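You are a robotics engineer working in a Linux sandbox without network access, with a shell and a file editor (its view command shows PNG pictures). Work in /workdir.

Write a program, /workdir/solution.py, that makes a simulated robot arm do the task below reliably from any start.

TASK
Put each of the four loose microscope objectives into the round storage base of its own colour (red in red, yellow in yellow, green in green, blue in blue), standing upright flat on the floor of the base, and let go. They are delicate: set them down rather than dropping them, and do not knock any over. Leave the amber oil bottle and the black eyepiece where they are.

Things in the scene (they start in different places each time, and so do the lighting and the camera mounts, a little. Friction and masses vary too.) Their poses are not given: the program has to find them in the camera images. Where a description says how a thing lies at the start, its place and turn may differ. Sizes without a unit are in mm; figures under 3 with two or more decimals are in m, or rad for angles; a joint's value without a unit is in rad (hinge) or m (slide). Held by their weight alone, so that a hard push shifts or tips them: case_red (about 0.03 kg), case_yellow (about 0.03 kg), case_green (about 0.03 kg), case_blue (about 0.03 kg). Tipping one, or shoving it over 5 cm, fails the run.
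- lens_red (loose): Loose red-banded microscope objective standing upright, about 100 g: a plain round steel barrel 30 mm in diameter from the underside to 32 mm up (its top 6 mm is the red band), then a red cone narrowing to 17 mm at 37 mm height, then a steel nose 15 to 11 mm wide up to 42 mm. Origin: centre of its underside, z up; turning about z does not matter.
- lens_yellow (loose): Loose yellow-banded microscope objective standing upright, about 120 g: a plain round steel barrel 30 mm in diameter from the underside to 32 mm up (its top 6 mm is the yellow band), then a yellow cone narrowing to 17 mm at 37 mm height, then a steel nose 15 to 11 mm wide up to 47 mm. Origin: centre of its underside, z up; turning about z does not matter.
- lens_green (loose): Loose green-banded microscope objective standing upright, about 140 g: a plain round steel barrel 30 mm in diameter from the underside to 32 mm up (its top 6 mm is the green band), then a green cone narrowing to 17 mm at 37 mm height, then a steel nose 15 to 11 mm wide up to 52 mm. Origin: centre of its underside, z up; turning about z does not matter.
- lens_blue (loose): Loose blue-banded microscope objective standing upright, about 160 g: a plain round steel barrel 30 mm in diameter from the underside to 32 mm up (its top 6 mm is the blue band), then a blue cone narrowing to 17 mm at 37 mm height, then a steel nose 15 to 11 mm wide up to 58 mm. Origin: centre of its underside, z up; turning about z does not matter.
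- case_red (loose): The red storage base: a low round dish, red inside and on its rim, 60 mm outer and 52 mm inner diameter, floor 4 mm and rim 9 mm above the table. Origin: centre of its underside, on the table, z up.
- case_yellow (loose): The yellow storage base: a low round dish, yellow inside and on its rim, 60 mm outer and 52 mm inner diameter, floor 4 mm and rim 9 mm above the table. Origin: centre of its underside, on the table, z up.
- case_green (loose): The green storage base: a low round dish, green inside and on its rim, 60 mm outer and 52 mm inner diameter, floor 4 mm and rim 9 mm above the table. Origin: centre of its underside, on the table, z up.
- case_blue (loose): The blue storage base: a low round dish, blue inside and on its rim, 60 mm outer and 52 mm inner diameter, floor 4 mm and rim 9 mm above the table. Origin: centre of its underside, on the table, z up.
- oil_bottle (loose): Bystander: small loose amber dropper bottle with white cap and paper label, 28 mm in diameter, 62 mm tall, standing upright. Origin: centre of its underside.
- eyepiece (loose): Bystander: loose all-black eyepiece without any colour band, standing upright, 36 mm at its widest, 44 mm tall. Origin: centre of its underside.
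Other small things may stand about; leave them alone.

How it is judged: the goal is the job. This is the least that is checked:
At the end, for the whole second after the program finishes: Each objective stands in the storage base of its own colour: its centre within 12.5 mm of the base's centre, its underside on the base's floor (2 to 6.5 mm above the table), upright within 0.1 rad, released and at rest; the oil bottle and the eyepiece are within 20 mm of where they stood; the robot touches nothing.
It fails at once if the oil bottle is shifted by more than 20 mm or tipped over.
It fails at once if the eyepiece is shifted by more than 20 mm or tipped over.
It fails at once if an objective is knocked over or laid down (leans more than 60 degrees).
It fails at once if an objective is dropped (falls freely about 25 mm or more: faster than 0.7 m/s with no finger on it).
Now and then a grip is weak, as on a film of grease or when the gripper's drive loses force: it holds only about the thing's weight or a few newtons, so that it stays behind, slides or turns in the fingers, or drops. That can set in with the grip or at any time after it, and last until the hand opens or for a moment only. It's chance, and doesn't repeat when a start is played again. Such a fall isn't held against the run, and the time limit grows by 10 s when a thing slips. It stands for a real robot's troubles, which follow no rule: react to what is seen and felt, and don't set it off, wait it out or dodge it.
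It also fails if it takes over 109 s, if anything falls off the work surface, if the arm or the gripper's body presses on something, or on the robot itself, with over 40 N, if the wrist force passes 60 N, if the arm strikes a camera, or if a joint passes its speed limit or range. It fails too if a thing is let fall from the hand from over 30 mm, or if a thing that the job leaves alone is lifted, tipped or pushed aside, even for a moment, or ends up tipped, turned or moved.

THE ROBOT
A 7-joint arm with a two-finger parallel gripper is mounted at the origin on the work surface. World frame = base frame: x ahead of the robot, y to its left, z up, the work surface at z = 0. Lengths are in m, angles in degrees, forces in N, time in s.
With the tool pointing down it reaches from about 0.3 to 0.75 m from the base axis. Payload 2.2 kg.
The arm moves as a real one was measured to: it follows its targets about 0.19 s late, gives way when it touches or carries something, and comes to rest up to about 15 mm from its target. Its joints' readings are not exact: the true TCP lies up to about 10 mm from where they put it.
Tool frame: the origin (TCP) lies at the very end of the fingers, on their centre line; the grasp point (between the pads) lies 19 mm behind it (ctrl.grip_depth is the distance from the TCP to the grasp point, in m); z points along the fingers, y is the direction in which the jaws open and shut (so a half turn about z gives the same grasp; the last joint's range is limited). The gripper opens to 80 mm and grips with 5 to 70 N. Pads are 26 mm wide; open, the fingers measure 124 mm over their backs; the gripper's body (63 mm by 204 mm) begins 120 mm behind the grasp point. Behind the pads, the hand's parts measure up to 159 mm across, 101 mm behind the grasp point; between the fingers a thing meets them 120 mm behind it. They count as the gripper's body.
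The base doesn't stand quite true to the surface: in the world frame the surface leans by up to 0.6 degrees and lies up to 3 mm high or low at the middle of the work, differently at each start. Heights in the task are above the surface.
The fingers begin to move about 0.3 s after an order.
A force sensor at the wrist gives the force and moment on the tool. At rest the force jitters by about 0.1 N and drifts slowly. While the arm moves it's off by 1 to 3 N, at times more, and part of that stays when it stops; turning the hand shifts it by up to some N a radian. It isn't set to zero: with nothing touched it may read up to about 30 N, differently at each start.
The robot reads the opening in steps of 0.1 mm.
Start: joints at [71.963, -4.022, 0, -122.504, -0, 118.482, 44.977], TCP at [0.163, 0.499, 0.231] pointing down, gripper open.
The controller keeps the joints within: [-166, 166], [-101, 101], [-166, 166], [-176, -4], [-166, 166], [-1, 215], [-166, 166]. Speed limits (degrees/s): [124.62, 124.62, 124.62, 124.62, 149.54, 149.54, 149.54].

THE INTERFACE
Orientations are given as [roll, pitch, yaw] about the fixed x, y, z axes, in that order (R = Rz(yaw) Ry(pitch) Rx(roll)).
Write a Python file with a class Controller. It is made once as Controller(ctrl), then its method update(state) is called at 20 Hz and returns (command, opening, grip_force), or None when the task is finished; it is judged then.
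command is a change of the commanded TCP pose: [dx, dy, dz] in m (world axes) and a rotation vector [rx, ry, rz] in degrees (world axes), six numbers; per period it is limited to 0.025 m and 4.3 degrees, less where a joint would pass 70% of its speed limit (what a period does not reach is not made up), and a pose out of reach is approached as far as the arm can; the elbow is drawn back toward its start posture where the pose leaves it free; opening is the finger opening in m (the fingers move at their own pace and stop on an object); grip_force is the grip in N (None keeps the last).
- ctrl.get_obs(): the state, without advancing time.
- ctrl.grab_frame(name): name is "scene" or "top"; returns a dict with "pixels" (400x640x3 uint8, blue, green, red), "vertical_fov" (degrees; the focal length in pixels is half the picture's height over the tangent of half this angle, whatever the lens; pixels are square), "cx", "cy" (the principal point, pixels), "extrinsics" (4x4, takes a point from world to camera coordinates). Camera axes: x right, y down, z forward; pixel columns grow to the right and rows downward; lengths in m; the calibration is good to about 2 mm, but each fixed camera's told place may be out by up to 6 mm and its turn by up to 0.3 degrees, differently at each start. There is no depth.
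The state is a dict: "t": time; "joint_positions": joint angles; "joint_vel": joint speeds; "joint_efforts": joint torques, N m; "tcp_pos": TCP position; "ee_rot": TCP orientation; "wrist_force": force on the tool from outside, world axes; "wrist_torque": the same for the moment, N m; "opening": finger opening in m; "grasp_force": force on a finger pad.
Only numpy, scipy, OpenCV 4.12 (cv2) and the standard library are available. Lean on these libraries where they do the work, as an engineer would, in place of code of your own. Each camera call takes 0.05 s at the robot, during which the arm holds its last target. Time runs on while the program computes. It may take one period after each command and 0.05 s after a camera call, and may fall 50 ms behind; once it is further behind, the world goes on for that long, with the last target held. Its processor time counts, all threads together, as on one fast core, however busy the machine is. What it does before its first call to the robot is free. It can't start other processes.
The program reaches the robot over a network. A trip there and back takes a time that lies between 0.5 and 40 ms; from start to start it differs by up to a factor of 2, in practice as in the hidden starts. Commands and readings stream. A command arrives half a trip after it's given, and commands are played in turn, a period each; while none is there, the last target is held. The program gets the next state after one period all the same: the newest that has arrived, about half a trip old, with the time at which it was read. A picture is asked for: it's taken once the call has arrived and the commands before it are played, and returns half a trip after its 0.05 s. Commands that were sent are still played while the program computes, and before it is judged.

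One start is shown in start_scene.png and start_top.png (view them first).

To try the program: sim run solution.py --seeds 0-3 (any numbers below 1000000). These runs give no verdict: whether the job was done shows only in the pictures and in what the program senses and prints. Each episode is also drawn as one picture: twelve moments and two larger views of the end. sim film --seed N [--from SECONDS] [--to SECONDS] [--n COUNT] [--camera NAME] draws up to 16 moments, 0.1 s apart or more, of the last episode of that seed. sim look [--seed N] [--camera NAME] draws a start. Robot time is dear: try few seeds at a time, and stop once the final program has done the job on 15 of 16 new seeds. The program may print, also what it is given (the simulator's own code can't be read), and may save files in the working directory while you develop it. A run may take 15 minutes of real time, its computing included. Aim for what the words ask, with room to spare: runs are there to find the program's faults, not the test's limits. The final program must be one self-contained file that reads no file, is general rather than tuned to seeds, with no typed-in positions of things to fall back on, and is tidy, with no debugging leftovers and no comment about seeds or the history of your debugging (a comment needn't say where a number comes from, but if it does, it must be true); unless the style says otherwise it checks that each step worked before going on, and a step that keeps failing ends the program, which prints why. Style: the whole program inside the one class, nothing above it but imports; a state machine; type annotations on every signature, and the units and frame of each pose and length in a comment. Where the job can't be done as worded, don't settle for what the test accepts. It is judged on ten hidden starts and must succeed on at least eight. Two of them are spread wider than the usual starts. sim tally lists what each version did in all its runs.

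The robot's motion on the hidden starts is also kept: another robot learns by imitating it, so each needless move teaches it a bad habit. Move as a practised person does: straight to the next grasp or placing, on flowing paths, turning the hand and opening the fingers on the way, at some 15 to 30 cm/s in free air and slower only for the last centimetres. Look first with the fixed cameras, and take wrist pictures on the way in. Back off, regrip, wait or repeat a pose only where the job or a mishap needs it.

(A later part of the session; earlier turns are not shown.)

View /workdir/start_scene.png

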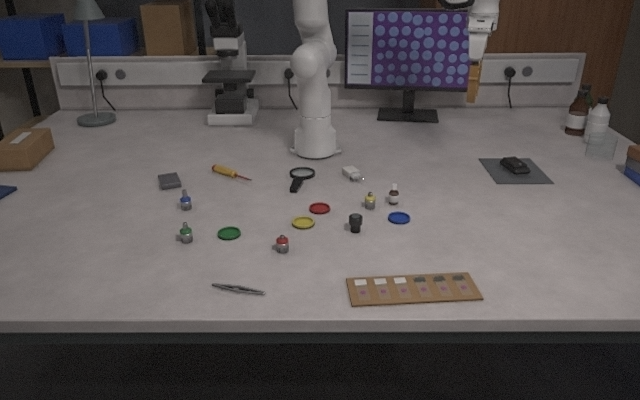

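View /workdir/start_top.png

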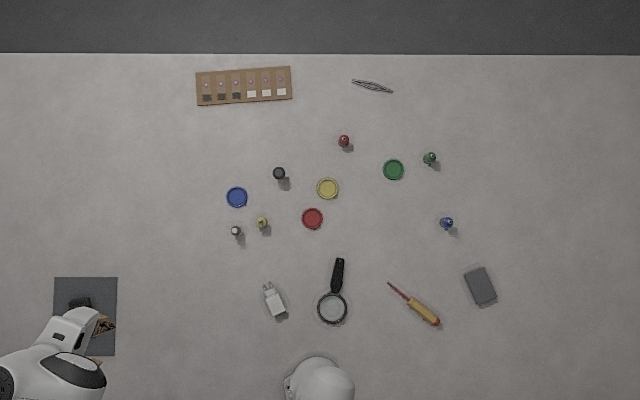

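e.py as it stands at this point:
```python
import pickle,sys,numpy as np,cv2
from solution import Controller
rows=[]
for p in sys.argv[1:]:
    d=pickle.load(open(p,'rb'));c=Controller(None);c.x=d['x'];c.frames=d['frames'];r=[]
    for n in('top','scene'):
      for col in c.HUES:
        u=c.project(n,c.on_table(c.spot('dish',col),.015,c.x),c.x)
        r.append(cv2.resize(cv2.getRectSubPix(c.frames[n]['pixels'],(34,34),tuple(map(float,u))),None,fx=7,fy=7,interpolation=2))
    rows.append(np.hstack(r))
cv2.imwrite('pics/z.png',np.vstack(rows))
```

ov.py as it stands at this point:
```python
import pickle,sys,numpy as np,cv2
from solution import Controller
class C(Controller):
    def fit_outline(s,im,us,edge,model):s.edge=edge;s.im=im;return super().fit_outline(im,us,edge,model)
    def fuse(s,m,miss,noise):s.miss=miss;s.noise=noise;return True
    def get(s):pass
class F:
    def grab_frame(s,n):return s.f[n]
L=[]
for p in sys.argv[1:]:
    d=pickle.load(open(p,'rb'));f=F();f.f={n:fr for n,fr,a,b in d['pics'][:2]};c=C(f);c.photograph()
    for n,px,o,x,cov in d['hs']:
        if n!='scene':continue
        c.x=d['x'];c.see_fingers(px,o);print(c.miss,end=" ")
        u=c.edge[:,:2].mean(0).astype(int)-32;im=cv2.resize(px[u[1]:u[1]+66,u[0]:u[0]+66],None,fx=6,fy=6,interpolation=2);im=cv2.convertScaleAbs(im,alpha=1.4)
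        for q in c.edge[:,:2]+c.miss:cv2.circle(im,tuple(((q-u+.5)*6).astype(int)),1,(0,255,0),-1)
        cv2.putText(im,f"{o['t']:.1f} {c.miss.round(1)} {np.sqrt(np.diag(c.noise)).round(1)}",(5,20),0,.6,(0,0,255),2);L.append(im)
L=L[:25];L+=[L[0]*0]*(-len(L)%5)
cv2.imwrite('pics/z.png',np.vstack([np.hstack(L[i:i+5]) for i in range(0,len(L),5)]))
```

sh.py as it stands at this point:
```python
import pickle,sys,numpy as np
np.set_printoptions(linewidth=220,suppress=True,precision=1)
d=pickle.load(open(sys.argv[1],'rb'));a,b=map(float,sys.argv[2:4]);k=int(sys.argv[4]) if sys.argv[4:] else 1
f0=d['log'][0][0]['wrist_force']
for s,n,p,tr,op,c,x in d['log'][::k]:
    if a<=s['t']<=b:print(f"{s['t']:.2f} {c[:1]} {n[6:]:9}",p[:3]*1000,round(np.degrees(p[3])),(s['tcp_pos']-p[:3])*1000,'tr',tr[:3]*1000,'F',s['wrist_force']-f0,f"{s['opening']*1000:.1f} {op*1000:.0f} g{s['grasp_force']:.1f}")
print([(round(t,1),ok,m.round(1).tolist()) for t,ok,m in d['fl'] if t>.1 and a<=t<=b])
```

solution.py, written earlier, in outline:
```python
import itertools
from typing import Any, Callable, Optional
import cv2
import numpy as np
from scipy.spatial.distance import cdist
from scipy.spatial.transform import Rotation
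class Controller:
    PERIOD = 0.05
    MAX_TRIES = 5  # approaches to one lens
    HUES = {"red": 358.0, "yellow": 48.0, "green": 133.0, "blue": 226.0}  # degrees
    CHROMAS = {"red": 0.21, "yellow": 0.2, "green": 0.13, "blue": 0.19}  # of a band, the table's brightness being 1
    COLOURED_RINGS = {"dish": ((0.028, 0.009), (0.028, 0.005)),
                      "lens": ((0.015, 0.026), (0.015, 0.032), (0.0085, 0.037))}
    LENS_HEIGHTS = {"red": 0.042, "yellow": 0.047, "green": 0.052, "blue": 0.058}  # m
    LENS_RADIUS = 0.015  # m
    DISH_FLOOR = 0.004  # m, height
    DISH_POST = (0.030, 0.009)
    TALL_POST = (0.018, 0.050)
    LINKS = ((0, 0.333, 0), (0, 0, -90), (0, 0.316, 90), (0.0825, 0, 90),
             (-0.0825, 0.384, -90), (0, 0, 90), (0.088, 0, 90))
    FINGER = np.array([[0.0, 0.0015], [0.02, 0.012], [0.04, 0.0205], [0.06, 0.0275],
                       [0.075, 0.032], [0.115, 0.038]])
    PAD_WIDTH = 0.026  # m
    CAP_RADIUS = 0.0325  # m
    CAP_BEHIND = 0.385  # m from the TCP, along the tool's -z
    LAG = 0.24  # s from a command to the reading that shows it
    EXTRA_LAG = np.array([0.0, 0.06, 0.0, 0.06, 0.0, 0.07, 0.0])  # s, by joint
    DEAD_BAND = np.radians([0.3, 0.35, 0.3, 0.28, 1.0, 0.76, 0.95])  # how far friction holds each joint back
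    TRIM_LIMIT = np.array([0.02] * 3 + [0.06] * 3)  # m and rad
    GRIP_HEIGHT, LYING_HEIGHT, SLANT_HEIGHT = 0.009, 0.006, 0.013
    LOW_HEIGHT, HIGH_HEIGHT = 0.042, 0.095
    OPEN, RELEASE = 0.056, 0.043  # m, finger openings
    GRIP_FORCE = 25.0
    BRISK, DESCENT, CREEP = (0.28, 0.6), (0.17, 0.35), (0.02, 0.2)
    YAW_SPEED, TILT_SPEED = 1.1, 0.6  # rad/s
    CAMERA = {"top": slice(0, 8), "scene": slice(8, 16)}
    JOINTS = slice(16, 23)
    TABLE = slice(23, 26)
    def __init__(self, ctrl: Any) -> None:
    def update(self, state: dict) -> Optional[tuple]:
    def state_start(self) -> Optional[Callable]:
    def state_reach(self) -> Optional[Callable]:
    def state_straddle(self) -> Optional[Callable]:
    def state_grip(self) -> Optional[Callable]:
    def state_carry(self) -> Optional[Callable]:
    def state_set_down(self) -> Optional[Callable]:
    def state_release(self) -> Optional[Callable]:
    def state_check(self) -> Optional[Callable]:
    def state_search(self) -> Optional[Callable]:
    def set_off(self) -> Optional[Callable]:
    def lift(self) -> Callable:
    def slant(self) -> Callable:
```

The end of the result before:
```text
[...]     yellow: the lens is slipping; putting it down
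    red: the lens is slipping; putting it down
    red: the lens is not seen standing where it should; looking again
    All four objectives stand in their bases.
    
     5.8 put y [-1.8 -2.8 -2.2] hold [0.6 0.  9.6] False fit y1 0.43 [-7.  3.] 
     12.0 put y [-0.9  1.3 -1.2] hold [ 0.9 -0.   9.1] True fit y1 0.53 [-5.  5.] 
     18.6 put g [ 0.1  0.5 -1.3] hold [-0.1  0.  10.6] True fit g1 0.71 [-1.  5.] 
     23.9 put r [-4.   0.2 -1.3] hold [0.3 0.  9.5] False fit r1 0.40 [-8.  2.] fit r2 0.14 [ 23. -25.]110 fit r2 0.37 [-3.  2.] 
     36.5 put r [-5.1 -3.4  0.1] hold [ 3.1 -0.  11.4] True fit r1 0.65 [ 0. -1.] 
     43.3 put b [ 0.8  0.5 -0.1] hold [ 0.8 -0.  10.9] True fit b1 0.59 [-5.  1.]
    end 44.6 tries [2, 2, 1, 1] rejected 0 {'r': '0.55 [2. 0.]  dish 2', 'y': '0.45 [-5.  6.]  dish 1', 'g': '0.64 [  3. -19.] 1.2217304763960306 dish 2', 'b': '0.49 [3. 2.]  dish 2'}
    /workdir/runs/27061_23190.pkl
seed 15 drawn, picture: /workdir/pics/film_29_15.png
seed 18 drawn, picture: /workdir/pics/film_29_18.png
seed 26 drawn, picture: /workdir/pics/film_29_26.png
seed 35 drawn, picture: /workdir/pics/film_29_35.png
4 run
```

```bash
cd /workdir; python3 e.py runs/270*; cat > sl.py <<'E'
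import pickle,sys,numpy as np
np.set_printoptions(linewidth=220,suppress=True,precision=0)
for p in sys.argv[1:]:
    log=pickle.load(open(p,'rb'))['log'];last=-99
    for i,l in enumerate(log):
        if l[1] in('state_carry','state_set_down') and l[0]['grasp_force']<20 and i>last+70:
            last=i;print(p,l[0]['t'],l[1])
            for m in log[i-1:i+45:2]:print(f"  {m[1][6:9]} {m[0]['tcp_pos']*1000} {m[0]['opening']*1000:.1f} {m[0]['grasp_force']:.0f}",end=';')
            print()
E
python3 sl.py runs/270*; python3 ov.py runs/27052* >/dev/null; cp pics/z.png pics/z1.png;  python3 e.py runs/270*; for f in runs/270*; do python3 sh.py $f 0 60 1000|tail -1; done
```

View /workdir/pics/z.png

```text
runs/27061_23190.pkl 4.2583 state_carry
  car [358. 332.   9.] 27.4 25;  car [358. 332.   9.] 28.9 3;  car [358. 333.  13.] 28.9 3;  car [360. 334.  17.] 28.8 3;  set [361. 335.  18.] 28.8 3;  set [361. 335.  19.] 28.8 3;  set [361. 335.  19.] 28.8 3;  set [361. 335.  19.] 28.8 3;  set [361. 335.  19.] 28.8 3;  set [361. 334.  19.] 28.8 3;  set [361. 334.  19.] 28.8 3;  set [361. 334.  18.] 28.8 3;  set [361. 333.  17.] 28.8 3;  set [360. 332.  14.] 28.9 3;  set [359. 331.  11.] 29.1 3;  set [357. 329.   8.] 29.1 3;  rel [356. 328.   5.] 29.2 3;  rel [356. 328.   3.] 29.2 3;  rel [356. 328.   3.] 29.2 3;  rel [356. 329.   3.] 29.6 1;  rel [356. 329.   3.] 36.9 0;  che [356. 329.   3.] 42.2 0;  che [356. 330.   4.] 42.9 0;
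runs/27061_23190.pkl 22.3667 state_carry
  car [ 519. -215.   10.] 26.1 25;  car [ 519. -215.   10.] 28.0 7;  car [ 521. -215.   13.] 28.2 6;  car [ 523. -215.   19.] 27.6 6;  set [ 524. -215.   23.] 27.3 6;  set [ 524. -215.   23.] 27.3 6;  set [ 524. -215.   23.] 27.3 6;  set [ 523. -216.   23.] 27.3 6;  set [ 523. -216.   23.] 27.3 6;  set [ 523. -216.   23.] 27.3 6;  set [ 523. -217.   23.] 27.3 6;  set [ 523. -217.   22.] 27.3 6;  set [ 522. -217.   21.] 27.5 6;  set [ 520. -217.   18.] 27.6 6;  set [ 518. -216.   15.] 27.9 6;  set [ 516. -216.   12.] 28.2 6;  set [ 515. -215.    8.] 28.3 6;  rel [ 515. -215.    6.] 28.4 6;  rel [ 515. -215.    4.] 28.5 6;  rel [ 515. -215.    4.] 28.5 6;  rel [ 515. -215.    4.] 31.9 0;  che [ 515. -214.    4.] 40.3 0;  che [ 516. -214.    4.] 42.6 0;
[(2.5, True, [-0.5, -0.6]), (2.5, True, [1.1, -2.0]), (3.9, True, [0.2, 0.1]), (3.9, True, [0.0, 0.6]), (7.2, True, [-0.9, 0.1]), (7.2, True, [3.1, -0.4]), (11.4, True, [0.4, 0.5]), (11.4, True, [0.2, 0.2]), (12.9, True, [0.5, 0.6]), (12.9, True, [-0.2, -0.4]), (20.3, True, [0.2, 0.0]), (20.3, True, [-0.1, -0.4]), (25.9, True, [0.2, -0.1]), (25.9, True, [0.6, -0.5]), (27.4, True, [0.1, 0.5]), (27.4, True, [0.1, -0.5]), (34.7, True, [-0.1, 0.1]), (34.7, True, [-0.2, 0.1]), (34.7, True, [-0.1, 0.1]), (34.7, True, [-0.1, 0.1])]
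[(3.6, True, [-1.2, -0.2]), (3.6, True, [3.2, 0.4]), (5.0, True, [0.9, 0.0]), (5.0, True, [0.4, 0.4]), (7.2, True, [0.0, 0.1]), (7.2, True, [0.9, 0.4]), (12.3, True, [0.0, 0.0]), (12.3, True, [0.1, -0.1]), (19.5, True, [0.5, 0.0]), (19.5, True, [0.0, -0.5]), (26.3, True, [0.0, 0.0]), (26.3, True, [0.0, 0.4]), (30.0, True, [0.9, -0.6]), (30.0, True, [0.1, -0.2]), (34.5, True, [-0.1, -0.0]), (34.5, True, [-0.1, 0.1]), (34.5, True, [0.1, -0.1]), (34.5, True, [0.1, 0.0])]
[(2.4, True, [-0.4, 1.8]), (2.4, True, [1.5, -1.9]), (4.0, True, [0.5, 0.1]), (4.0, True, [-0.1, 0.6]), (9.5, True, [-1.2, 0.9]), (9.5, False, [3.8, 0.2]), (10.9, True, [0.0, 0.6]), (10.9, False, [3.6, 0.1]), (13.3, True, [0.0, -0.6]), (13.3, True, [2.0, -0.1]), (17.1, True, [-0.1, 0.2]), (17.1, True, [1.8, -0.2]), (18.7, True, [0.2, 0.4]), (18.7, True, [0.5, -0.1]), (23.6, True, [0.2, 0.4]), (23.6, True, [0.2, 0.0]), (30.6, True, [0.0, 0.2]), (30.6, True, [-0.2, -1.8]), (38.1, True, [0.1, 0.1]), (38.1, True, [0.2, -0.0]), (38.1, True, [0.0, 0.0]), (38.1, True, [0.1, 0.1])]
[(2.1, True, [1.8, 0.6]), (2.1, True, [0.6, -0.8]), (3.6, True, [0.1, 0.5]), (3.6, True, [-0.1, 0.5]), (8.6, True, [-0.1, 0.1]), (8.6, True, [-0.2, 0.9]), (10.8, True, [-0.4, -1.2]), (10.8, True, [1.2, 1.4]), (15.2, True, [0.4, 0.6]), (15.2, True, [0.9, -0.5]), (17.4, True, [1.0, 0.8]), (17.4, True, [0.9, -0.1]), (21.7, True, [0.2, 0.1]), (21.7, True, [0.8, -0.9]), (28.9, True, [-0.1, 0.0]), (28.9, True, [-0.1, 0.3]), (28.9, True, [0.1, 0.1]), (28.9, True, [-0.4, 0.0]), (28.9, True, [0.2, -0.2]), (28.9, True, [-0.3, 0.2]), (34.0, True, [0.2, 0.1]), (34.0, True, [0.4, -0.4]), (39.6, True, [0.1, -0.4]), (39.6, True, [0.4, -0.1]), (47.3, True, [-0.1, -0.1]), (47.3, True, [0.2, 0.1]), (47.3, True, [-0.0, 0.0]), (47.3, True, [0.1, 0.1])]
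```

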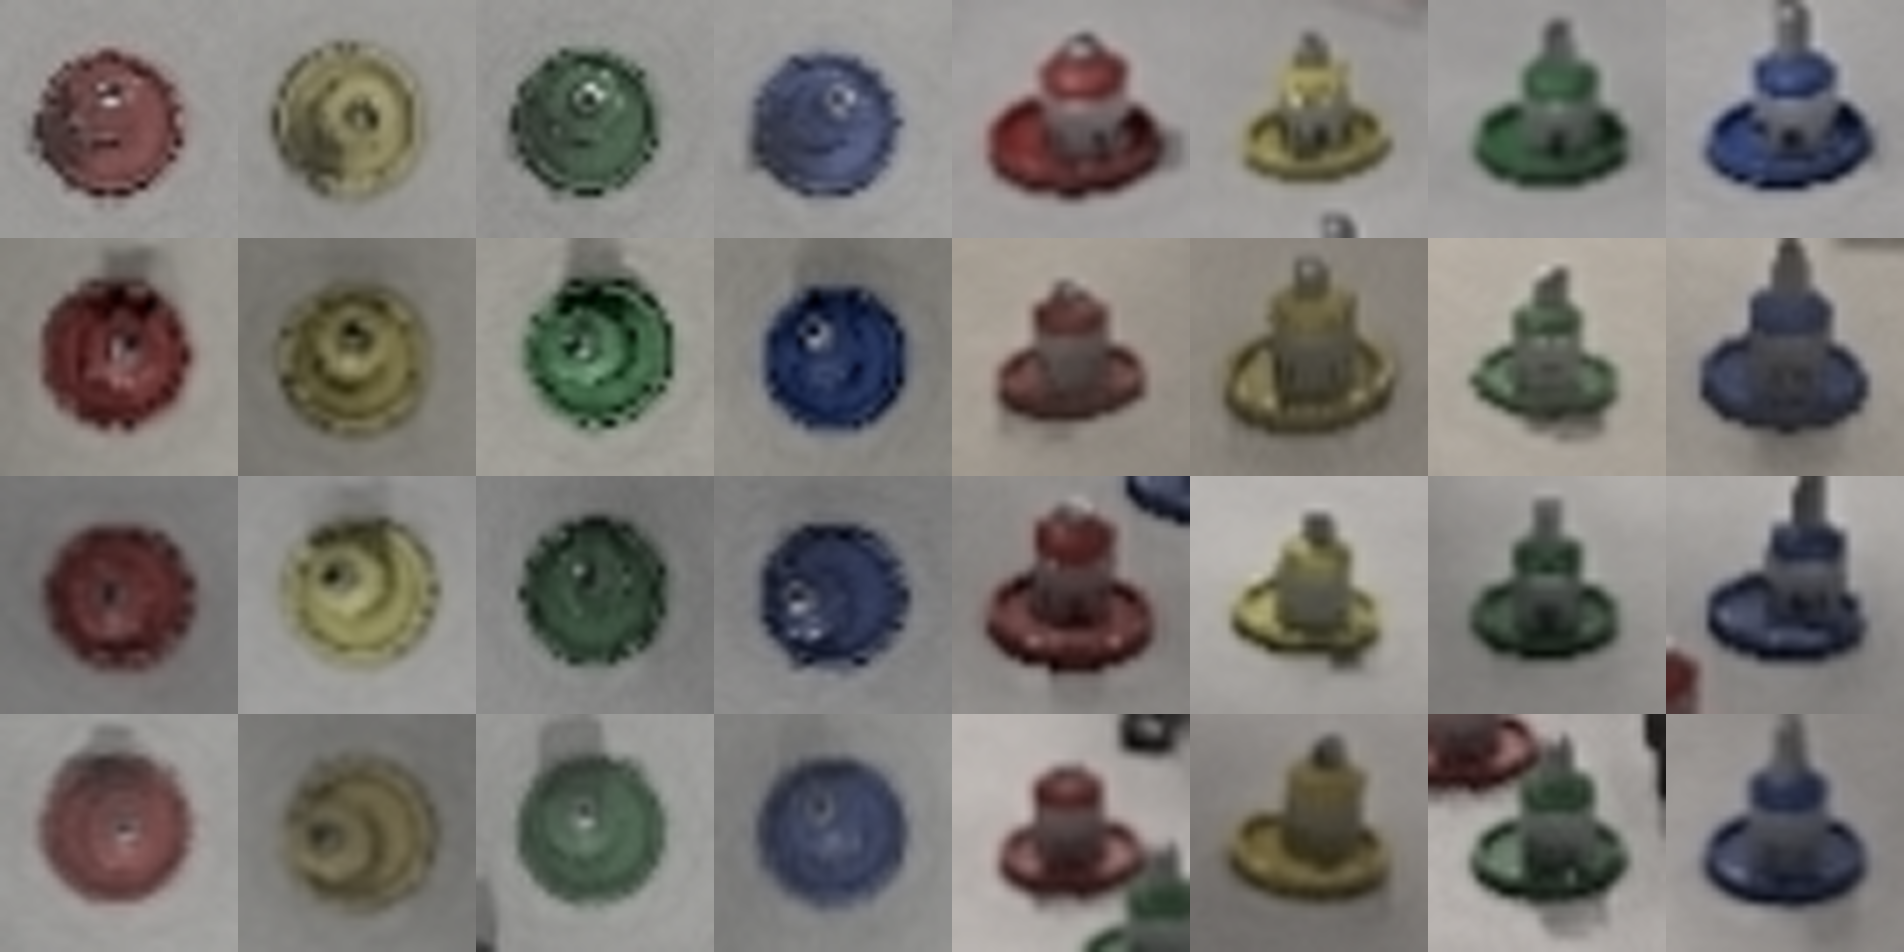

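```bash
cd /workdir; cat > bf.py <<'E'
import pickle,sys,glob,numpy as np,cv2
from solution import Controller
np.set_printoptions(linewidth=220,suppress=True,precision=1)
class C(Controller):
    rec=None
    def fuse(s,m,miss,noise):
        if s.rec is None:
            if not hasattr(s,'base'):s.base=[]
            return super().fuse(m,miss,noise)
        s.rec.append((m,m(s.x)+miss,noise));return True
class F:
    def grab_frame(s,n):return s.f[n]
out=[]
for p in sorted(glob.glob('runs/*.pkl')):
    d=pickle.load(open(p,'rb'));f=F();f.f={n:fr for n,fr,a,b in d['pics'][:2]};c=C(f);c.find_things(c.photograph(),c.things)
    x0,P0=c.x.copy(),c.cov.copy();log=d['log'];T=np.array([l[0]['t'] for l in log]);Q=np.array([l[0]['joint_positions'] for l in log])
    z=Q[0].copy();S=[]
    for q in Q:z=np.clip(z,q-.1,q+.1);S.append((q-z)/.1)
    obs=[]
    for n,px,o,x,cov in d['hs']:
        c.x=x0.copy();c.x[:26]=x[:26];c.rec=[];ok=(c.see_cap if n=='top' else c.see_fingers)(px,o)
        if not c.rec:continue
        m,seen,noise=c.rec[0];c.x=x0;H=c.sensitivity(m);i=np.searchsorted(T,o['t'])
        pt=o['tcp_pos']+c.hand(o).apply([0,0,-.385 if n=='top' else -.04]);G=np.array([c.project(n,pt+e*1e-4,x0)-c.project(n,pt,x0) for e in np.eye(3)]).T/1e-4
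        obs.append(dict(n=n,r=seen-m(x0),H=H,N=noise,s=S[min(i,len(S)-1)],G=G,o=o,R=c.hand(o).as_matrix(),v=(log[min(i,len(S)-1)][0]['tcp_pos']-log[i-2][0]['tcp_pos'])/(T[min(i,len(S)-1)]-T[i-2]),ax=c.joint_axes(o['joint_positions']),pt=pt))
    out.append((p,P0,obs))
pickle.dump(out,open('bf.pkl','wb'))
for p,P0,obs in out:
    print(p)
    for a in obs:
        if a['n']=='scene':print('  ',round(a['o']['t'],1),a['r'],'cap',last,a['o']['tcp_pos']*1000,round(a['o']['ee_rot'][2]),'q',a['o']['joint_positions'],'s',a['s'].round(),a['v']*1000)
        else:last=a['r']
E
python3 bf.py; python3 - <<'E'
import pickle,glob
for p in sorted(glob.glob('/workdir/runs/270*'))[1:3]:
    log=pickle.load(open(p,'rb'))['log']
    for i,l in enumerate(log):
        if l[1]=='state_carry' and log[i-1][1]=='state_grip':
            j=i
            while log[j][1]!='state_release':j+=1
            seq=[(round(m[0]['opening']*1000,1),round(m[0]['grasp_force'])) for m in log[i-1:j]]
            print(l[0]['t'],[(k,a) for k,a in enumerate(seq) if k==0 or a!=seq[k-1]])
E
```

```text
runs/26262_9868.pkl
   3.4 [ 2.1 -1.2] cap [0.5 1.9] [559.9 150.4  93.9] 62 q [  31.8   15.7  -17.  -119.4    5.4  134.1   -5.3] s [-1.  1.  1.  1.  1.  1. -1.] [ 39.5 -15.9 -38.4]
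   5.1 [ 1.8 -1.6] cap [0.2 1.5] [570.9 152.7   7.4] 62 q [  22.9   25.8   -8.2 -118.5    7.4  144.    -7.3] s [-1.  1.  1.  1. -1.  1. -1.] [ 1.   0.9 -0. ]
   6.6 [ 2.  -0.5] cap [-0.4  1.4] [632.7 278.9  43.2] 62 q [ 26.2  36.   -3.1 -94.5   3.1 131.5   4.4] s [ 1.  1.  1.  1. -1. -1.  1.] [ 57.2  76.6 -59. ]
   8.2 [ 1.8 -0.5] cap [-0.1  1.1] [643.9 282.2  12.8] 62 q [ 25.9  41.7  -2.6 -89.3   2.  130.7   5.8] s [-1.  1.  1.  1. -1. -1.  1.] [-0.2  0.1 -0.2]
   9.6 [ 1.5 -1.6] cap [-0.7  1.5] [595.1 375.9  97.6] 62 q [ 31.8  34.6   0.4 -87.9   0.4 122.5  14.7] s [ 1.  1.  1.  1. -1. -1.  1.] [-47.1  61.4 -22.8]
   11.4 [0.7 3.5] cap [-0.2  1.1] [599.9 377.6   9. ] 62 q [ 32.1  42.8   0.1 -87.8  -0.1 130.8  15.3] s [ 1.  1. -1.  1. -1.  1.  1.] [-0.2  1.   0.2]
   14.1 [ 1.8 -1.2] cap [0.3 2.1] [497.3 -27.5  45. ] 47 q [   7.4    9.2   -9.9 -137.4    0.5  146.    -4.3] s [-1. -1. -1. -1.  1.  1. -1.] [-21.8 -47.2 -15.5]
   18.8 [ 2.  -0.2] cap [0.  1.5] [577.6 -12.9   6.4] 47 q [   0.9   24.    -2.2 -121.5    1.6  145.5   -4.2] s [-1.  1.  1.  1. -1.  1.  1.] [0.1 0.1 0. ]
   25.5 [ 2.6 -2.6] cap [-0.1  1.3] [633.1  26.7   8.4] 27 q [   3.2   31.2   -0.8 -108.6    0.6  140.    20.1] s [ 0.  1.  1.  1. -1.  1.  1.] [ 0.2 -0.1  0. ]
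   28.9 [ 1.8 -0.7] cap [-0.1  1.8] [ 442.9 -183.1   10.3] 27 q [ -18.1   11.1   -4.2 -142.1    2.4  153.7   -6.4] s [-1.  1.  1.  1.  1.  1. -1.] [ 3.5 -0.5  1.7]
runs/26279_5317.pkl
   4.4 [ 3.3 -0.2] cap [ 0.1 -0.1] [642.6 -39.5  91.8] 42 q [  12.6   25.1  -17.3 -106.     8.7  130.8   -5.9] s [-1.  1.  1.  1.  1. -1. -1.] [ 29.7 -14.3 -25. ]
   6.2 [ 3.  -0.6] cap [-0.3 -0.1] [648.1 -43.7   8.3] 42 q [   3.6   33.7   -8.2 -104.7    7.7  138.1   -6.5] s [-1.  1.  1.  1. -1.  1.  0.] [ 0.  -0.9 -0.2]
   8.7 [ 1.6 -0.3] cap [-0.5  0. ] [407.9 210.8  96. ] 42 q [  20.3   -2.5    6.9 -142.6    0.8  138.8   29.6] s [ 1. -1.  1. -1. -1.  1.  1.] [-42.1  30.6 -25.9]
   10.7 [ 1.2 -0.6] cap [-0.3 -0.3] [416.1 216.6  13.9] 42 q [  23.3    9.4    4.  -143.9   -1.8  153.5   31.9] s [ 1.  1. -1.  1. -1.  1.  1.] [ 1.8 -1.   0.6]
   14.2 [ 2.5 -0.7] cap [-0.2 -0.2] [579.4  71.2   7.8] 42 q [   9.5   24.6   -2.6 -120.2    2.4  144.8    8.2] s [-1.  1.  1.  1.  1.  1. -1.] [0.2 0.1 0. ]
   17.3 [ 2.8 -0.4] cap [-0.2  0. ] [ 606.3 -116.6    9.6] 37 q [  -8.3   29.    -2.9 -112.3    2.9  141.1   -4.7] s [-1.  1.  1.  1.  1.  1. -1.] [-0.4 -0.8 -4.2]
   21.0 [2.8 0.6] cap [-0.1  0.2] [ 578.6 -380.1    6.4] 17 q [-30.2  40.3  -3.9 -93.    4.3 133.3  -8.1] s [-1.  1.  1.  1.  1.  1.  1.] [ 0.4  0.1 -0. ]
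   25.7 [ 1.8 -0.3] cap [-0.3  0.3] [472.1  24.6  12.3] 17 q [  -2.6   10.1    5.4 -143.1   -2.7  153.5   33.1] s [ 1.  1. -1.  1. -1.  1.  1.] [-0.8 -2.7 -1.3]
   29.4 [2.9 0.6] cap [-0.4  0.2] [ 574.8 -237.5    7.7] 17 q [ -20.1   29.7   -2.6 -111.4    2.6  141.2    3.7] s [-1.  1.  1.  1.  1.  1. -1.] [ 0.3  0.2 -0.1]
   42.3 [ 2.4 -1.3] cap [-0.3  0.4] [ 543.9 -145.     7.2] -13 q [  -6.7   22.2   -8.2 -124.6    6.9  146.5   38.1] s [-1.  1.  1.  1.  1.  1. -1.] [ 0.6  1.6 -0.6]
   46.9 [ 1.  -0.5] cap [-0.6 -0.6] [396.4 304.3  16.2] -8 q [  28.7   13.1    8.5 -137.6   -4.6  150.4   93.9] s [ 1.  1. -1.  1. -1.  1.  1.] [ 2.5 -3.  -0.7]
runs/26807_5317.pkl
   3.5 [ 3.4 -0.3] cap [ 0.  -0.2] [639.5 -39.7  87. ] 42 q [  15.    25.8  -20.  -106.2   10.3  130.6   -7.1] s [-1.  1.  1.  1.  1.  1. -1.] [ 40.7 -56.1 -84.9]
   4.6 [ 3.2 -0.6] cap [-0.1  0.1] [646.6 -44.2   7.9] 42 q [   7.7   34.   -12.6 -104.9   10.9  137.9   -7.8] s [-1.  1.  1.  1. -1.  1. -1.] [27.4  3.6 17.4]
   7.4 [ 1.6 -0.5] cap [-0.5  0.2] [412.4 218.8  88.5] 42 q [  21.7   -1.1    6.2 -142.7    0.3  141.5   30.3] s [ 1.  1.  1. -1. -1.  1.  1.] [-53.5  36.2 -68.8]
   12.1 [ 2.4 -0.9] cap [-0.2 -0.1] [575.3  69.3   9.1] 42 q [  10.8   24.1   -3.9 -120.8    2.6  144.5    8.4] s [-1.  1.  1.  1.  1.  1. -1.] [ 9.4 -2.1  5.3]
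   17.5 [2.8 0.8] cap [0.2 0.5] [ 570.2 -378.3   89.3] 17 q [-26.8  31.7  -7.9 -94.4   4.7 126.1  -7.9] s [-1.  1. -1.  1.  1.  1. -1.] [-10.8 -81.6 -60.7]
   18.4 [3.1 0.9] cap [-0.1  0.1] [ 571.9 -378.8    4.4] 17 q [-28.4  40.   -5.8 -93.8   4.8 133.1  -7.9] s [-1.  1.  1.  1.  1.  1. -1.] [ -3.5  -7.6 -15.3]
   26.2 [3.  0.5] cap [-0.4  0.4] [ 570.7 -237.2    9.3] 17 q [ -18.9   29.1   -3.7 -112.     2.7  140.9    3.9] s [-1.  1.  1.  1.  1.  1. -1.] [ 8.3 -7.4  7.3]
runs/26826_3369.pkl
   3.0 [ 3.4 -0. ] cap [-0.2  0.6] [530.5  45.   89.6] 71 q [  29.8    8.8  -24.8 -130.6    5.   139.   -25.1] s [-1.  1.  1.  1.  1.  1. -1.] [ 46.2 -64.  -88.9]
   4.0 [3. 2.] cap [-0.4  0.2] [528.9  39.6   4.7] 72 q [  21.5   19.4  -16.5 -130.6   10.   148.4  -29.7] s [-1.  1.  1.  1.  1.  1. -1.] [  1.7   1.1 -18. ]
   6.0 [ 4.2 -1. ] cap [-0.3 -0.4] [669.1  72.4  88.5] 52 q [ 14.8  29.7  -9.9 -98.1   5.9 128.   -4.6] s [-1.  1.  1.  1.  1.  1.  1.] [  56.2   11.1 -100.7]
   9.5 [ 3.5 -0.3] cap [0.  0.4] [549.4 -23.7  93.4] 47 q [   3.5   10.6   -5.9 -126.2    1.2  136.6   -5.3] s [-1. -1. -0. -1. -1.  1. -1.] [-95.9 -26.2 -50.9]
   10.9 [3.1 0.4] cap [-0.6  0.5] [541.7 -18.3   7.7] 47 q [   2.2   19.5   -3.9 -128.9    2.5  148.1   -5.3] s [-1.  1.  1.  1.  1.  1. -1.] [8.3 0.4 4.9]
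   12.6 [ 3.4 -0.5] cap [-0.   0.8] [ 540.3 -146.9   45.5] 32 q [  -8.2   16.9   -7.  -125.9    3.3  143.1   -4. ] s [-1.  1. -1.  1.  1. -1.  1.] [ -0.5 -65.3 -15.8]
   17.9 [ 3.9 -0.4] cap [-0.5  0.1] [ 618.  -111.7    8.9] 32 q [  -9.3   30.4   -1.  -110.     0.9  140.4    2.2] s [-1.  1.  1. -1. -1.  1.  1.] [-5.7  0.4 -4.1]
   29.5 [2.9 0.4] cap [-0.1  0.1] [543.9 115.1   6.5] 62 q [  21.1   21.6   -8.8 -125.8    5.7  146.8   -8.7] s [-1.  1.  1.  1.  1.  1. -1.] [9.9 3.3 5.5]
   35.3 [2.7 0.5] cap [-0.4  0.1] [547.1 116.7   6.6] 62 q [  13.8   21.5   -1.7 -125.7    1.   147.5   -5.5] s [-1.  1.  1.  1. -1.  1.  1.] [9.4 0.8 5.7]
runs/27043_19337.pkl
   2.4 [ 1.6 -1.9] cap [-0.5 -0.6] [534.1 373.2  96.7] 72 q [  44.2   25.6  -10.1 -103.3    4.9  128.9    5.2] s [-1.  1.  1.  1.  1.  1. -1.] [ 64.  -12.  -36.4]
   3.8 [ 1.5 -0.8] cap [-0.5 -0.6] [532.6 372.7   3. ] 72 q [  40.6   34.5   -6.  -103.8    4.9  137.8    4.8] s [-1.  1.  1. -1.  1.  1. -1.] [3.5 7.2 1.6]
   7.1 [ 3.8 -1.7] cap [-0.4 -0.4] [ 678.2 -100.5   94.5] 42 q [  1.5  31.9 -11.6 -93.7   6.9 125.1  -9.4] s [-1.  1.  1.  1.  1. -1. -1.] [ 25.5 -42.5 -11.3]
   11.3 [ 2.3 -1. ] cap [-0.4  0.1] [509.9  91.5  95.6] 57 q [   5.5    5.8    4.6 -132.4   -0.4  137.9   -1.7] s [ 1. -1.  1. -1. -1.  1.  1.] [-52.   37.1   4.9]
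   12.9 [ 1.6 -1.6] cap [-0.2  0.3] [506.7  88.4   7.6] 57 q [   6.4   15.9    3.3 -134.8   -1.7  150.8   -1.1] s [ 1.  1. -1.  1. -1.  1.  1.] [10.5  2.8  6.1]
   20.2 [ 1.7 -1.9] cap [-0.4 -0.3] [534.4 193.1   7.6] 32 q [  13.7   22.8    6.  -123.5   -3.9  146.1   35.3] s [ 1.  1. -1.  1. -1.  1.  1.] [9.6 1.3 5.6]
   25.8 [ 3.  -1.6] cap [-0.4 -0.1] [ 472.6 -145.7   92.6] 32 q [ -11.3    2.5   -5.8 -137.2    0.2  139.6   -4.5] s [-1. -1. -1. -1. -1.  1. -1.] [-43.4 -34.1  -3.1]
   27.3 [ 2.5 -2. ] cap [-0.6  0.4] [ 468.9 -140.     6.1] 32 q [ -12.5   13.1   -3.9 -139.7    1.9  152.9   -4.7] s [-1.  1.  1.  1.  1.  1. -1.] [12.3 -1.5  6.5]
runs/27046_13188.pkl
   3.5 [4.3 0.5] cap [-1.2 -0.2] [636.8 -18.3  92.4] 47 q [  16.8   24.8  -19.7 -106.7    9.5  130.1   -9.5] s [-1.  1.  1.  1.  1. -1. -1.] [ 47.5 -48.9 -17.8]
   4.9 [3.9 0.7] cap [-0.9 -0.2] [641.9 -24.1   7.9] 47 q [   8.4   33.3  -11.4 -105.8    9.7  137.9  -10.3] s [-1.  0.  1.  1.  1.  1. -1.] [16.8  5.1  9.2]
   7.1 [3.8 0.8] cap [-1.6 -0.3] [ 476.3 -203.8   44.4] 27 q [  -9.3   12.   -13.6 -133.6    4.7  145.    -8.5] s [-1. -1. -0. -1. -1.  1. -1.] [-42.  -28.4   4.7]
   12.3 [3.9 0.5] cap [-1.9 -0.2] [ 546.  -257.    10.1] 22 q [ -22.3   27.    -2.8 -115.6    1.6  142.5   -2.9] s [-1.  1.  1.  1.  1.  1. -1.] [16.5 -8.4 12.4]
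   19.4 [ 2.9 -0.2] cap [-1.  -0.3] [490.7  16.7  12.7] 22 q [   3.5   12.4   -1.4 -139.4    0.5  151.8   24.5] s [-1.  1.  1.  1.  1.  1. -1.] [ 6.6 -4.1  3.6]
   26.2 [3.7 1. ] cap [-2.1 -0.3] [ 486.  -325.9   10.7] 12 q [ -29.    24.6   -4.8 -119.7    3.4  144.1   -2.8] s [-1.  1.  1.  1.  1.  1. -1.] [ 6.  -2.6  3.7]
   29.9 [1.9 0. ] cap [-0.2 -1.1] [374.3 271.3  94.3] 13 q [  10.8   -3.2   25.3 -144.     2.   141.5   66.7] s [ 1.  1. -1.  1. -1.  1.  1.] [ -4.4  46.6 -11.6]
runs/27052_10418.pkl
   2.4 [ 1.6 -2.3] cap [-0.4  1.8] [424.9 228.3  95.2] 71 q [  46.6    0.3  -18.3 -139.7   -0.2  140.1    2. ] s [-1.  1.  1.  1.  1.  1. -1.] [ 54.7 -37.5  -9.4]
   3.9 [ 1.2 -1.2] cap [-0.3  1.5] [427.8 228.3   2.3] 72 q [  39.3   13.5  -10.5 -140.2    5.6  153.2   -2.9] s [-1.  1.  1.  1.  1.  1. -1.] [9.4 9.2 5.6]
   9.4 [ 4.9 -2. ] cap [-0.8  2. ] [ 691.4 -133.4   90.7] 37 q [ -2.5  35.5 -10.3 -88.1   6.4 123.1  -6.7] s [-1.  1. -1.  1.  1. -1. -1.] [ 30.9 -48.7 -13.1]
   10.8 [ 4.7 -2. ] cap [-0.6  2.2] [ 701.3 -130.2    3. ] 37 q [ -5.7  44.6  -6.1 -85.9   5.9 130.1  -5.7] s [-1.  1.  1.  1. -1.  1.  1.] [18.8 -1.3 15.6]
   13.2 [ 3.4 -2.3] cap [-0.5  1.1] [660.6 158.7  40.6] 38 q [ 12.7  34.9   0.7 -96.6  -0.1 131.6  20.9] s [ 1. -1.  1. -1. -1.  1.  1.] [-11.6  40.1  -1.9]
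   17.0 [ 4.2 -1.9] cap [-1.   2.1] [ 609.1 -104.5   94. ] -26 q [   1.7   21.1  -12.  -110.9    5.1  131.3   58.9] s [-1. -1. -1. -1.  1.  1.  1.] [-14.  -49.2  -0.4]
   18.6 [ 3.9 -2.1] cap [-0.8  2.2] [ 607.1 -101.6    7.3] -28 q [  -2.8   28.9   -6.9 -113.2    5.6  142.1   59.9] s [-1.  1.  1.  1.  1.  1.  1.] [13.7  2.2  8.3]
   23.5 [ 3.8 -2.1] cap [-0.9  2.2] [ 607.5 -102.1    4. ] -28 q [  -7.9   29.3   -1.6 -112.8    1.2  142.1   62.7] s [-1.  1.  1.  1. -1.  1.  1.] [14.5 -2.3 10.1]
   30.5 [ 3.8 -3.8] cap [-1.1  2.2] [ 640.1 -151.2    7.1] -28 q [ -10.6   34.9   -2.9 -102.3    2.2  137.1   58.5] s [-1.  1.  1.  1.  1.  1. -1.] [12.3 -7.  10.1]
runs/27061_23190.pkl
   2.0 [-0.6 -0.7] cap [1.8 0.6] [357.2 322.7  92.8] 72 q [  54.9    0.9  -12.6 -139.3   -0.4  139.5   16. ] s [-1.  1. -0. -1.  1.  1. -1.] [ 23.5 -26.5 -20.6]
   3.5 [-0.9 -0.1] cap [1.5 1. ] [356.7 330.6   8.6] 72 q [  50.8   12.6   -7.6 -140.     3.6  152.2   13.3] s [-1.  1.  1.  1.  1.  1. -1.] [5.2 9.9 5.3]
   8.5 [-1.   0.3] cap [1.3 0.9] [359.4 330.8   8.6] 72 q [  44.7   12.7   -1.8 -139.8    0.2  152.5   15.8] s [-1.  1.  1.  1. -1.  1.  1.] [8.  9.8 6.8]
   10.7 [0.3 0.7] cap [ 1.1 -0.4] [563.4 312.6  41.4] 71 q [  31.9   29.3   -3.2 -106.     2.5  135.4    0.8] s [-1.  1. -0.  1.  1. -1. -1.] [ 55.4   5.8 -22.6]
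   15.2 [ 0.5 -0.4] cap [1.6 0.6] [535.2 160.2  11.2] 67 q [  20.3   21.    -3.6 -125.5    2.2  146.5   -6.5] s [-1.  1.  1.  1.  1.  1. -1.] [6.2 2.3 4. ]
   17.3 [ 0.8 -0. ] cap [2.3 0.8] [555.5 -51.9  41.8] 53 q [   2.9   17.1   -8.1 -126.3    3.9  143.8  -15.6] s [-1. -1. -0. -1.  1. -1. -1.] [ -3.4 -41.5  -0. ]
   21.6 [ 1.2 -0.8] cap [1.9 0.8] [ 517.  -215.1    9.4] 26 q [ -15.5   21.7   -6.9 -124.9    4.1  146.1   -6.8] s [-1.  1.  1.  1.  1.  1.  0.] [ 9.7 -3.4  5.1]
   33.9 [ 1.4 -0.7] cap [1.9 1. ] [ 517.8 -212.3   11.4] 27 q [  -8.5   21.7  -13.5 -125.2    9.2  146.   -10.5] s [-1.  1.  1.  1.  1.  1. -1.] [21.2 -2.  10.3]
   39.5 [ 1.5 -0.6] cap [1.9 0.4] [ 584.1 -202.5   10.1] 27 q [ -16.3   29.1   -2.9 -112.     1.9  140.9   -2.2] s [-1.  1.  1.  1.  1.  1. -1.] [10.1 -5.5  7.9]
5.475 [(0, (27.4, 26)), (1, (27.4, 25)), (33, (26.1, 25))]
12.9 [(0, (26.2, 25))]
20.025 [(0, (26.4, 25)), (1, (26.1, 25))]
26.8083 [(0, (26.2, 25))]
4.5 [(0, (27.4, 26)), (1, (27.4, 25))]
11.3917 [(0, (27.4, 25))]
19.1917 [(0, (27.3, 25)), (4, (26.2, 25))]
24.1417 [(0, (26.5, 25)), (3, (26.6, 22)), (4, (26.8, 21))]
31.0667 [(0, (26.5, 25)), (1, (26.2, 25))]
```

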